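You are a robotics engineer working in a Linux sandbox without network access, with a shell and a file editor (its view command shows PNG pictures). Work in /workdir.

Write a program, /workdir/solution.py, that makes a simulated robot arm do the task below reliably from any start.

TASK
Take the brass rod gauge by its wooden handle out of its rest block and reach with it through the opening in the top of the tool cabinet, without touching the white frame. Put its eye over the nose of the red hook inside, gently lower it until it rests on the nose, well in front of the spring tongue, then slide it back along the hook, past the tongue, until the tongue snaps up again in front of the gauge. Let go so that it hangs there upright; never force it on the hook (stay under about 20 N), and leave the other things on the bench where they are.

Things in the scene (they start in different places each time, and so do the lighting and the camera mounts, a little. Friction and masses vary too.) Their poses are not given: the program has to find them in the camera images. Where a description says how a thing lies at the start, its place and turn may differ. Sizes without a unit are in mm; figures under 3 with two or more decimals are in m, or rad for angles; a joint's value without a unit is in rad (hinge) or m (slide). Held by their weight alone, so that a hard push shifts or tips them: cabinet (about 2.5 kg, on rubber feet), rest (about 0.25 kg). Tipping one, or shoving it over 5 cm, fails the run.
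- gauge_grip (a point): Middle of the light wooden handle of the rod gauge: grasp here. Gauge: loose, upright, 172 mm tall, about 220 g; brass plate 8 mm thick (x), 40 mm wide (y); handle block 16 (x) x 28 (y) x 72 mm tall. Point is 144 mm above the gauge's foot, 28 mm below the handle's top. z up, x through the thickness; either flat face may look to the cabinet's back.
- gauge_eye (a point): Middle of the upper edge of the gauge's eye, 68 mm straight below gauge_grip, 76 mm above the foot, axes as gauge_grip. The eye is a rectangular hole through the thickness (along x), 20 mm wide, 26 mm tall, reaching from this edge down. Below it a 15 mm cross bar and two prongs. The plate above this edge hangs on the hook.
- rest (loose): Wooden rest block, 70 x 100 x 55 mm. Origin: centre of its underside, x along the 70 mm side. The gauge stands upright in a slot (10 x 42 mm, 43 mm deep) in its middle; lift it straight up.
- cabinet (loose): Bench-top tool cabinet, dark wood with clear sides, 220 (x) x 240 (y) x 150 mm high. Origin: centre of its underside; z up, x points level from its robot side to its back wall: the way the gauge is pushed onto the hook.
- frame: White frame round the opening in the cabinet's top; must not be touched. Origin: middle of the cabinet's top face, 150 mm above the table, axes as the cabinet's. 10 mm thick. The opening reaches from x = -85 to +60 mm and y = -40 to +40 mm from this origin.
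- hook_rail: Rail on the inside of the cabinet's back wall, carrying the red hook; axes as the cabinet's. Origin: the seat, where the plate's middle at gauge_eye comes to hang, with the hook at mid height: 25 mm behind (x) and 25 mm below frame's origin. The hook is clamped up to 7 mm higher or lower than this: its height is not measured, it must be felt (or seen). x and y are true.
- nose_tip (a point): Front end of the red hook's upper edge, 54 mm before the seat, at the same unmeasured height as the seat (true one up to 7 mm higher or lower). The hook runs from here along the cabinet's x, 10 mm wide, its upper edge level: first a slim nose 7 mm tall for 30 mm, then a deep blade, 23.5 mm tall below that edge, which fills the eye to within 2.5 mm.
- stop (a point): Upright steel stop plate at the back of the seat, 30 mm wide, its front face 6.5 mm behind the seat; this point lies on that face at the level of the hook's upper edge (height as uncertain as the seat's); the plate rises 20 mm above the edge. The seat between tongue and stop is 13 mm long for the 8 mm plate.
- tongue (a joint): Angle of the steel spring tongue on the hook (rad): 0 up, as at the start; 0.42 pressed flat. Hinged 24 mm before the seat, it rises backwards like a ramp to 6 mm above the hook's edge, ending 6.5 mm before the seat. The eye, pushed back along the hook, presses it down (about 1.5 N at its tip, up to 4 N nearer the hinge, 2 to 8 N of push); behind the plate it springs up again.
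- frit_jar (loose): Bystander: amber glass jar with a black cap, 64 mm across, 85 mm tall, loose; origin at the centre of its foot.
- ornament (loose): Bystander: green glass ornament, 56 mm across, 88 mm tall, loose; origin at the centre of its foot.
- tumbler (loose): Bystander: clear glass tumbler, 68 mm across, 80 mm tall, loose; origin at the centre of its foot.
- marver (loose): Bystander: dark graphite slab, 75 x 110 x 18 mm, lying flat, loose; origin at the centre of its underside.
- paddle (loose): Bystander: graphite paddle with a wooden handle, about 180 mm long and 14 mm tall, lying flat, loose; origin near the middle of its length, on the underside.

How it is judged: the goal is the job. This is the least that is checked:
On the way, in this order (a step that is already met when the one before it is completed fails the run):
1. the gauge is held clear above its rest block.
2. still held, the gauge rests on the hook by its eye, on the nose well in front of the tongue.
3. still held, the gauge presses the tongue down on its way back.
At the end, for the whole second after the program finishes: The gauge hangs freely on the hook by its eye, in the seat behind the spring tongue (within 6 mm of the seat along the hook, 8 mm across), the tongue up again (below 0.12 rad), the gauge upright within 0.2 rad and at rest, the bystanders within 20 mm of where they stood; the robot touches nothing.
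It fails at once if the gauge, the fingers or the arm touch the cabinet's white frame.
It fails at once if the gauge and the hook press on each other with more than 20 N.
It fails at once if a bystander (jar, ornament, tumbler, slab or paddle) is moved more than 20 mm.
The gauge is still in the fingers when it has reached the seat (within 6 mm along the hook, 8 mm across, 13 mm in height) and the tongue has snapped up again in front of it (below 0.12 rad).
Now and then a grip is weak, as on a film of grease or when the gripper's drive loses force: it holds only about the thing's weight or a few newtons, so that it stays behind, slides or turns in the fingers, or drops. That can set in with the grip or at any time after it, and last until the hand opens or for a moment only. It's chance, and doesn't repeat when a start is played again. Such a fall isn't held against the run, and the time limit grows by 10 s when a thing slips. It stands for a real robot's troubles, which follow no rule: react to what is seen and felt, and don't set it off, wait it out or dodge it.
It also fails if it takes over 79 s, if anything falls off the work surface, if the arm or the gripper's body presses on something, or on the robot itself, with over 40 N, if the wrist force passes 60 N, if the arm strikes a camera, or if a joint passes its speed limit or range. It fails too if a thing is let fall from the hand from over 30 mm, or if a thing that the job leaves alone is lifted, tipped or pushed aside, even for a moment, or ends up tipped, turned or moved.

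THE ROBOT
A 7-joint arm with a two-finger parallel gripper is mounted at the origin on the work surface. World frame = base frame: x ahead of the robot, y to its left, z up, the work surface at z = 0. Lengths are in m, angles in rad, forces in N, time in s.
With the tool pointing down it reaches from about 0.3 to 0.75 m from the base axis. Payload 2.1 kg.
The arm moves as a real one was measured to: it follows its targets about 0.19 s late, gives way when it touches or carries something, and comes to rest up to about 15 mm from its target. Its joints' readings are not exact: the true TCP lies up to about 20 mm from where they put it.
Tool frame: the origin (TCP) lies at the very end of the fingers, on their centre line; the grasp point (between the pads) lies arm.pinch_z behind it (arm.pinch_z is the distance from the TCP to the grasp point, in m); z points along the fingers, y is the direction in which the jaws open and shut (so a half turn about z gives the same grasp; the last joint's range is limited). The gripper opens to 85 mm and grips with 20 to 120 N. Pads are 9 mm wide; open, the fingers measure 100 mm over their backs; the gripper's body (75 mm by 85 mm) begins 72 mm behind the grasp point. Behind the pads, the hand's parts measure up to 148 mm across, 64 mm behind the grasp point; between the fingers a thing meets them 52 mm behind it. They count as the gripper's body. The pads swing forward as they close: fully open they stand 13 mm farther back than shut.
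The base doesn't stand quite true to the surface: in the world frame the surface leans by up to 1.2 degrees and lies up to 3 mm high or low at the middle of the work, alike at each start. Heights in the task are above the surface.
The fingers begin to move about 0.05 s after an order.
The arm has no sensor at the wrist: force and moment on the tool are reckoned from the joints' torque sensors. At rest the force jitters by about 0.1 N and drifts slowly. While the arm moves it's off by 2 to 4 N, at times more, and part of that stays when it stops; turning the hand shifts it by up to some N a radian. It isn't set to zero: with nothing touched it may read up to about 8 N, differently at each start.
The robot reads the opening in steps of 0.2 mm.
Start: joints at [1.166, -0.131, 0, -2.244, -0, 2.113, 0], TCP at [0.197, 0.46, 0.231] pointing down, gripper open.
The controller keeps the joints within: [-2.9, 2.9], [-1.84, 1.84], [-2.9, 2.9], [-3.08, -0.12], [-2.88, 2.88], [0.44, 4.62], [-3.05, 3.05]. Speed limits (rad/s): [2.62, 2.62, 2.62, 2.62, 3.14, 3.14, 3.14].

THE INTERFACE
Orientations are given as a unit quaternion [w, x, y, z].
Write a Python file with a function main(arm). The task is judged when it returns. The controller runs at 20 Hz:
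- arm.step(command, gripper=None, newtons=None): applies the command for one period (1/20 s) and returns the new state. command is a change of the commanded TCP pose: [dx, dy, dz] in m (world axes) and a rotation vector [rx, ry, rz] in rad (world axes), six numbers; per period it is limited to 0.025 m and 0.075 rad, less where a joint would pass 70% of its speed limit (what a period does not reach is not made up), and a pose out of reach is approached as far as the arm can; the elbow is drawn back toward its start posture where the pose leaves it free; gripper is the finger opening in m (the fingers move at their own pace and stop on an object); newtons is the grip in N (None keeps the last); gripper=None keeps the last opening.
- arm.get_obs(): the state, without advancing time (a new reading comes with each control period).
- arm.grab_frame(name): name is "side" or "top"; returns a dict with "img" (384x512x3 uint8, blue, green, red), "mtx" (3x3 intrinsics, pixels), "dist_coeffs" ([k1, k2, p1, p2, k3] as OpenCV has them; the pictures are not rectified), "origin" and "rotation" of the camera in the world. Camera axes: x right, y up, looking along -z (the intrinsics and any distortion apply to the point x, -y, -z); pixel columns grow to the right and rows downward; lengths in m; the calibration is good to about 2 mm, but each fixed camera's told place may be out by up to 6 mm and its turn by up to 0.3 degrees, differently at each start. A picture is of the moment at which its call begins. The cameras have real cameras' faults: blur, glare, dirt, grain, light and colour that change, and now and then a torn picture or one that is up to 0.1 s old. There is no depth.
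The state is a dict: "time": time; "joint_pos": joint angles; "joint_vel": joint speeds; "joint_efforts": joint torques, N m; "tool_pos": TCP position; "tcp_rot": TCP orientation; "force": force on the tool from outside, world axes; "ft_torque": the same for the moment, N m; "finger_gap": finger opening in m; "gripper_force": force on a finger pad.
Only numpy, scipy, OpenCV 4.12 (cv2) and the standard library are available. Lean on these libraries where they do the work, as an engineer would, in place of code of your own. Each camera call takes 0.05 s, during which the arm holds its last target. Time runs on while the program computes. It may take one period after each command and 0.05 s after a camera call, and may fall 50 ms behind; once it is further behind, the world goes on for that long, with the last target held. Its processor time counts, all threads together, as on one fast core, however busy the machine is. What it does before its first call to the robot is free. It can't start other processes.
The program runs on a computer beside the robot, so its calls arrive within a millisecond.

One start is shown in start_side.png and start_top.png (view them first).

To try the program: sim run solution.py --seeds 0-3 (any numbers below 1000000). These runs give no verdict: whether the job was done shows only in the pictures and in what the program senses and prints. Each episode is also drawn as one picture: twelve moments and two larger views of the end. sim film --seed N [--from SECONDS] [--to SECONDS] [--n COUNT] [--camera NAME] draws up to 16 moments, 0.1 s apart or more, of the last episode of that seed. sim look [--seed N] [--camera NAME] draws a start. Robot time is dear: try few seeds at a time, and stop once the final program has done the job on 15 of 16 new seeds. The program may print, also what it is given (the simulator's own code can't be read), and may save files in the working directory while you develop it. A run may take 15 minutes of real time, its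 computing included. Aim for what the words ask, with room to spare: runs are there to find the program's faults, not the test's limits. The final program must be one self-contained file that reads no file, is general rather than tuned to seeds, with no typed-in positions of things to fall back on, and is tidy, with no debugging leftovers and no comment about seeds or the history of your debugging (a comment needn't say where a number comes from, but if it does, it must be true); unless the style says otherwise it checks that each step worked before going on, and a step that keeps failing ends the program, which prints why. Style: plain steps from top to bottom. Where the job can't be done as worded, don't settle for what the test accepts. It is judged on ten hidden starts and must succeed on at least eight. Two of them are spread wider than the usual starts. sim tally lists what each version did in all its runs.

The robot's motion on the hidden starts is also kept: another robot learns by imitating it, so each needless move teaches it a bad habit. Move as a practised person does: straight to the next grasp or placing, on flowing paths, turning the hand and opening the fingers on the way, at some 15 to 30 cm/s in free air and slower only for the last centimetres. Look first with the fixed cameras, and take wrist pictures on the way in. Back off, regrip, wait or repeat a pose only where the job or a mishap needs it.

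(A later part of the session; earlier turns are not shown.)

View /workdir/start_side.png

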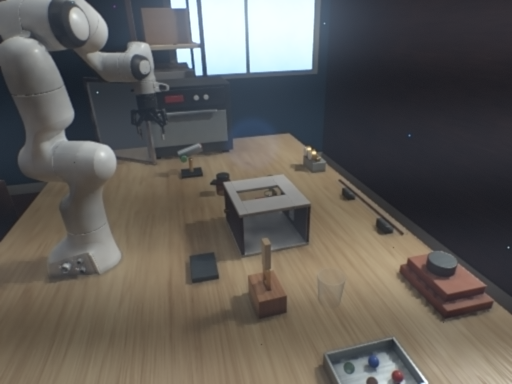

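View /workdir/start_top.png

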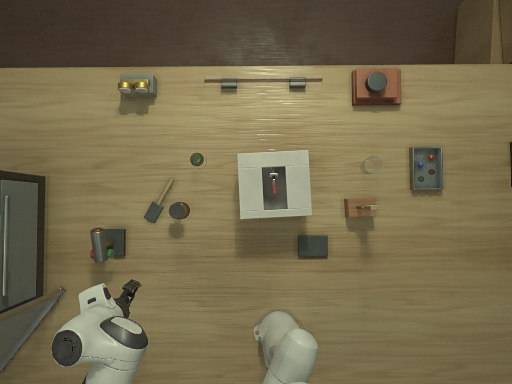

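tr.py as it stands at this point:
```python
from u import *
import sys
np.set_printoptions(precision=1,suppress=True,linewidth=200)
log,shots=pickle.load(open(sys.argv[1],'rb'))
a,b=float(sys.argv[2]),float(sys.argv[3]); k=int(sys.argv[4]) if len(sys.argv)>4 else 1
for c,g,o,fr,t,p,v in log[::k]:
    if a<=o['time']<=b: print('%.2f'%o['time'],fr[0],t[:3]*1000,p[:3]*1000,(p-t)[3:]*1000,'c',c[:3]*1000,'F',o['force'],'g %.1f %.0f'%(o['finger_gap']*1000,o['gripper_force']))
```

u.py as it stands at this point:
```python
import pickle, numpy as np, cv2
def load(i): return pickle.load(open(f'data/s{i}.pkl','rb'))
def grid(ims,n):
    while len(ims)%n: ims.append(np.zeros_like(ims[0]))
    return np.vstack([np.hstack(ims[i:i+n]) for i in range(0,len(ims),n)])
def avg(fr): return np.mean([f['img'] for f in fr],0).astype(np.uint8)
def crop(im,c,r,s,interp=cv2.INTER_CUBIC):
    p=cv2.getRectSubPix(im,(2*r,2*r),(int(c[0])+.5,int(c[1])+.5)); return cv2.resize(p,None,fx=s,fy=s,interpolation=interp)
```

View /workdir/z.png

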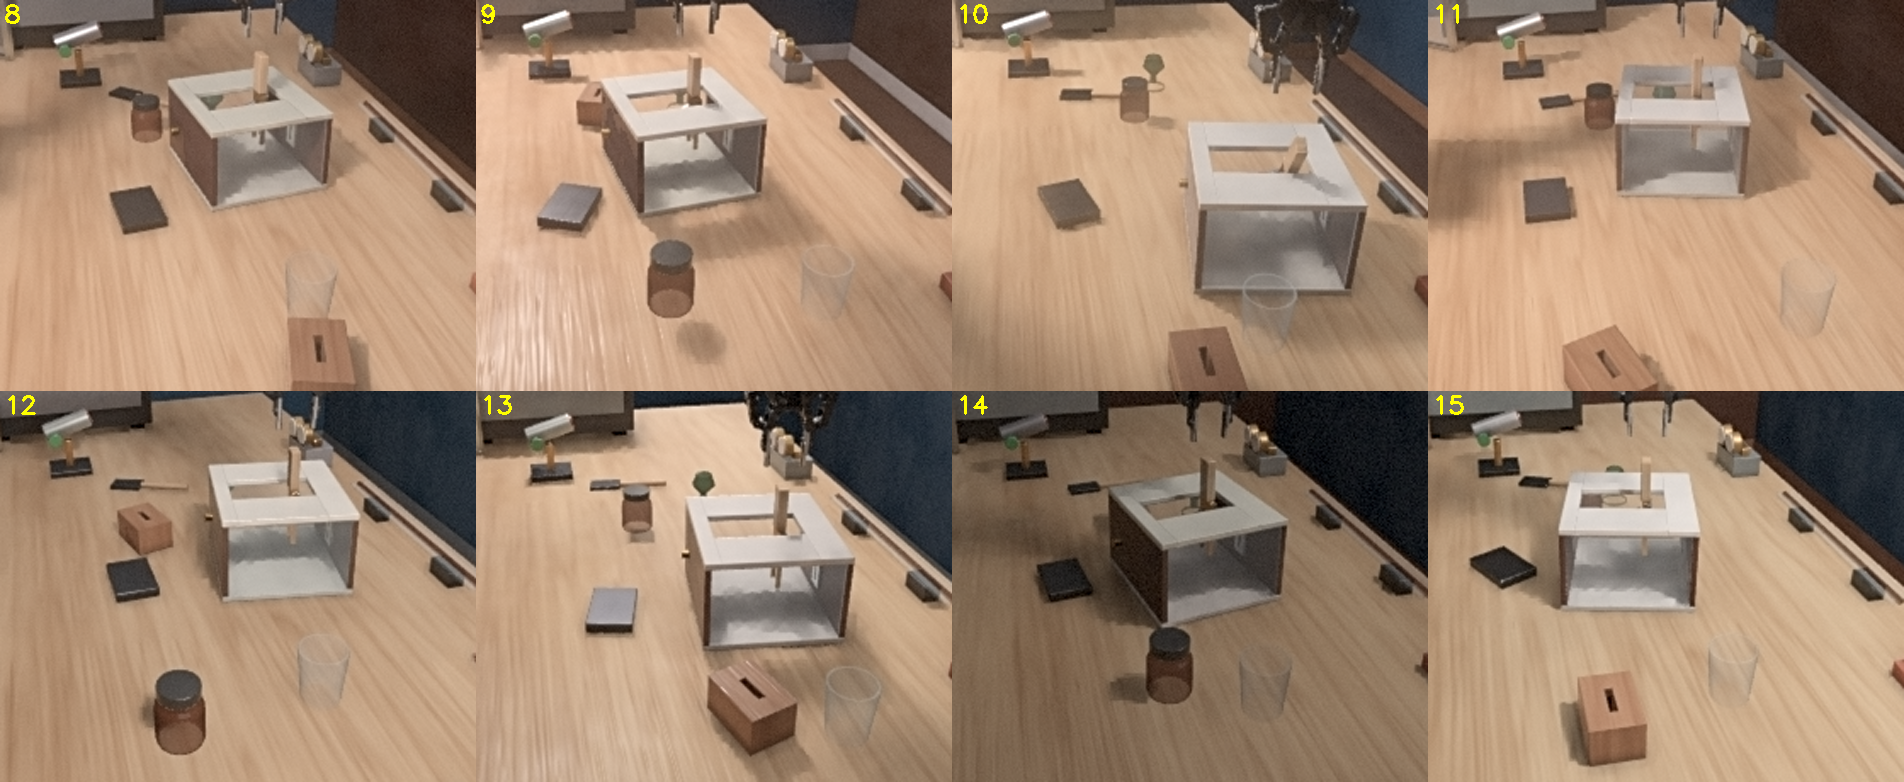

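```bash
cd /workdir; sim film --seed 10 --from 14.2 --to 17.2 --n 16; python3 tr.py data/q_23135085383.pkl 14 17 1 | cut -c1-150; cat > t15.py <<'E'
from u import *
import glob,os
f=max(glob.glob('pics/part_*'),key=os.path.getmtime);im=cv2.imread(f)
L=[cv2.resize(im[r*225+75:r*225+150,c*300+150:c*300+225],None,fx=3.2,fy=3.2,interpolation=cv2.INTER_CUBIC) for r in range(4) for c in range(4)]
M=[cv2.resize(cv2.imread(g)[860:1060,840:1040],(240,240),interpolation=cv2.INTER_CUBIC) for g in sorted(glob.glob('pics/film_37_*'))]
cv2.imwrite('z.png',grid(L+M,8))
E
ls pics | grep film; python3 t15.py
```

View /workdir/z.png

```text
picture: /workdir/pics/part_2_10.png
14.01 c [ 33.8   0.  120.5] [ 25.6  -0.3 126.2] [-0.8 -1.9  0.7] c [ 1.4 -0.2 -0. ] F [0.2 3.2 4.7] g 14.4 69
14.06 c [ 35.2   0.  120.5] [ 27.1  -0.3 126.1] [-0.9 -1.7  0.7] c [ 1.4 -0.2 -0. ] F [-0.2  3.2  4.8] g 14.4 69
14.11 c [ 36.6   0.  120.5] [ 28.5  -0.3 126.2] [-0.9 -1.6  0.7] c [ 1.4 -0.2 -0. ] F [-2.4  3.9  7.2] g 14.4 69
14.16 c [ 38.    0.  120.5] [ 29.6  -0.3 126.2] [-0.8 -0.7  0.7] c [ 1.3 -0.2 -0. ] F [-1.7  3.8  4.9] g 14.4 69
14.21 c [ 39.4   0.  120.5] [ 29.5  -0.2 126.2] [-0.7  3.4  0.7] c [ 1.2 -0.2 -0. ] F [-2.1  4.1  4.8] g 14.4 69
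14.26 c [ 40.8   0.  120.5] [ 29.4  -0.3 126.2] [-0.6  7.   0.7] c [ 1.2 -0.2 -0. ] F [-3.   4.4  5.2] g 14.4 69
14.31 c [ 42.2   0.  120.5] [ 29.4  -0.2 126.2] [-0.5 10.2  0.7] c [ 1.2 -0.2 -0. ] F [-4.1  4.9  5.6] g 14.4 69
14.36 c [ 42.2   0.  120.5] [ 29.4  -0.3 126.2] [-0.5 12.7  0.7] c [-3.   0.6  0.5] F [-4.7  5.   5.7] g 14.4 69
14.41 c [ 42.2   0.  120.5] [ 29.5  -0.3 126.2] [-0.4 14.5  0.5] c [-4.6  0.9  0.7] F [-4.7  5.   5.6] g 14.4 69
14.46 c [ 42.2   0.  120.5] [ 29.5  -0.3 126.2] [-0.4 15.7  0.5] c [-4.6  0.9  0.7] F [-3.9  4.7  4.7] g 14.4 69
14.51 c [ 42.2   0.  120.5] [ 29.4  -0.3 126.2] [-0.4 16.2  0.5] c [-3.   0.6  0.5] F [-3.2  4.6  4.9] g 14.4 69
14.56 c [ 42.2   0.  120.5] [ 29.3  -0.3 126.2] [-0.4 16.4  0.5] c [-0.  0.  0.] F [-2.6  4.5  4.9] g 14.4 69
14.61 c [ 42.2   0.  120.5] [ 29.2  -0.2 126.2] [-0.4 16.6  0.5] c [-0.  0.  0.] F [-2.4  4.4  4.9] g 14.4 69
14.66 c [ 29.2  -0.3 126.2] [ 29.2  -0.3 126.2] [0. 0. 0.] c [0. 0. 0.] F [-2.4  4.5  4.9] g 14.4 69
14.71 c [ 29.2  -0.3 126.2] [ 29.2  -0.3 126.2] [ 0.1  0.  -0.1] c [0. 0. 0.] F [-0.5  4.3  2.1] g 20.4 0
14.76 c [ 29.2  -0.3 126.2] [ 29.   -0.2 125.9] [ 0.1  0.6 -0. ] c [0. 0. 0.] F [0.1 4.2 2.8] g 27.8 0
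14.81 c [ 29.2  -0.3 126.2] [ 28.9  -0.2 125.9] [ 0.1  0.7 -0. ] c [0. 0. 0.] F [-0.   4.4  2.5] g 35.4 0
14.86 c [ 29.2  -0.3 126.2] [ 28.9  -0.2 125.9] [ 0.1  0.7 -0. ] c [0. 0. 0.] F [0.2 4.2 2.7] g 42.8 0
14.91 c [ 29.2  -0.3 126.6] [ 28.9  -0.3 125.9] [ 0.   0.7 -0.1] c [ 0.  -0.   0.6] F [0.1 4.3 2.5] g 49.3 0
14.96 c [ 29.2  -0.3 127.6] [ 28.9  -0.3 125.9] [ 0.1  0.7 -0. ] c [-0.2  0.   1.1] F [0.1 4.3 2.7] g 49.9 0
15.01 c [ 29.2  -0.3 129.9] [ 28.9  -0.2 125.9] [ 0.1  0.8 -0.1] c [-0.3  0.1  2.4] F [0.1 4.3 2.5] g 49.9 0
15.06 c [ 29.2  -0.3 133.5] [ 28.9  -0.2 125.9] [ 0.1  0.8 -0. ] c [-0.2  0.1  3.8] F [0.2 4.4 2.5] g 49.9 0
15.11 c [ 29.2  -0.3 138.7] [ 28.9  -0.3 125.9] [ 0.1  0.7 -0. ] c [-0.   0.1  5.7] F [0.1 4.4 2.3] g 49.9 0
15.16 c [ 29.2  -0.3 145.2] [ 29.   -0.3 125.9] [0.  0.7 0. ] c [0.1 0.1 7.3] F [0.3 4.3 1.7] g 49.9 0
15.21 c [ 29.2  -0.3 152.4] [ 29.3  -0.3 126.4] [-0.  -0.1 -0. ] c [-0.1  0.2  8.3] F [0.  4.3 1.3] g 49.9 0
15.26 c [ 29.2  -0.3 159.9] [ 29.6  -0.3 127.7] [ 0.  -0.4 -0.1] c [-0.1  0.2  8.7] F [-0.1  4.4  0.9] g 49.9 0
15.31 c [ 29.2  -0.3 167.4] [ 30.   -0.4 130.4] [-0.  -0.  -0.1] c [-0.2  0.2  8.5] F [0.4 4.2 1. ] g 49.9 0
15.36 c [ 29.2  -0.3 174.9] [ 30.2  -0.5 134.7] [-0.1  0.7 -0.3] c [-0.1  0.2  8. ] F [0.3 3.9 0.8] g 49.9 0
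15.41 c [ 29.2  -0.3 182.4] [ 30.5  -0.6 140.8] [-0.1  1.2 -0.4] c [-0.1  0.2  7.5] F [1.2 3.5 0. ] g 49.9 0
15.46 c [ 29.2  -0.3 189.4] [ 30.8  -0.8 148.4] [-0.2  1.2 -0.6] c [-0.1  0.2  6.8] F [ 0.9  3.4 -0.1] g 49.9 0
15.51 c [ 29.2  -0.3 195.6] [ 31.   -0.9 157. ] [-0.2  0.4 -0.8] c [-0.1  0.2  5.7] F [1.  3.6 1.8] g 49.9 0
15.56 c [ 29.2  -0.3 200.3] [ 31.   -1.1 166.3] [-0.3 -0.8 -1. ] c [-0.1  0.2  4.1] F [0.5 2.  1.7] g 49.9 0
15.61 c [ 29.2  -0.3 203.4] [ 30.8  -1.2 175.5] [-0.5 -2.  -1.2] c [-0.   0.2  2.3] F [0.9 2.5 1.5] g 49.9 0
15.66 c [ 29.2  -0.3 205.2] [ 30.5  -1.3 184.3] [-0.6 -3.1 -1.4] c [0.  0.2 0.9] F [1.1 3.5 1.6] g 49.9 0
15.71 c [ 29.2  -0.3 205.9] [ 30.2  -1.4 192.1] [-0.6 -4.1 -1.4] c [ 0.1  0.1 -0.3] F [0.8 3.5 1.6] g 49.9 0
15.76 c [ 29.2  -0.3 206.2] [ 29.9  -1.4 198.5] [-0.7 -4.8 -1.5] c [ 0.1  0.2 -0.8] F [1.2 2.9 2.7] g 49.9 0
film_17_1.png
film_18_7.png
film_24_20.png
film_24_21.png
film_24_22.png
film_24_23.png
film_24_24.png
film_24_25.png
film_25_0.png
film_29_1.png
film_29_2.png
film_29_3.png
film_29_4.png
film_37_10.png
film_37_3.png
film_37_4.png
film_37_5.png
film_37_6.png
film_37_7.png
film_37_8.png
film_37_9.png
film_85_10.png
film_85_11.png
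film_85_12.png
film_85_13.png
film_85_14.png
film_85_15.png
film_85_8.png
film_85_9.png
```

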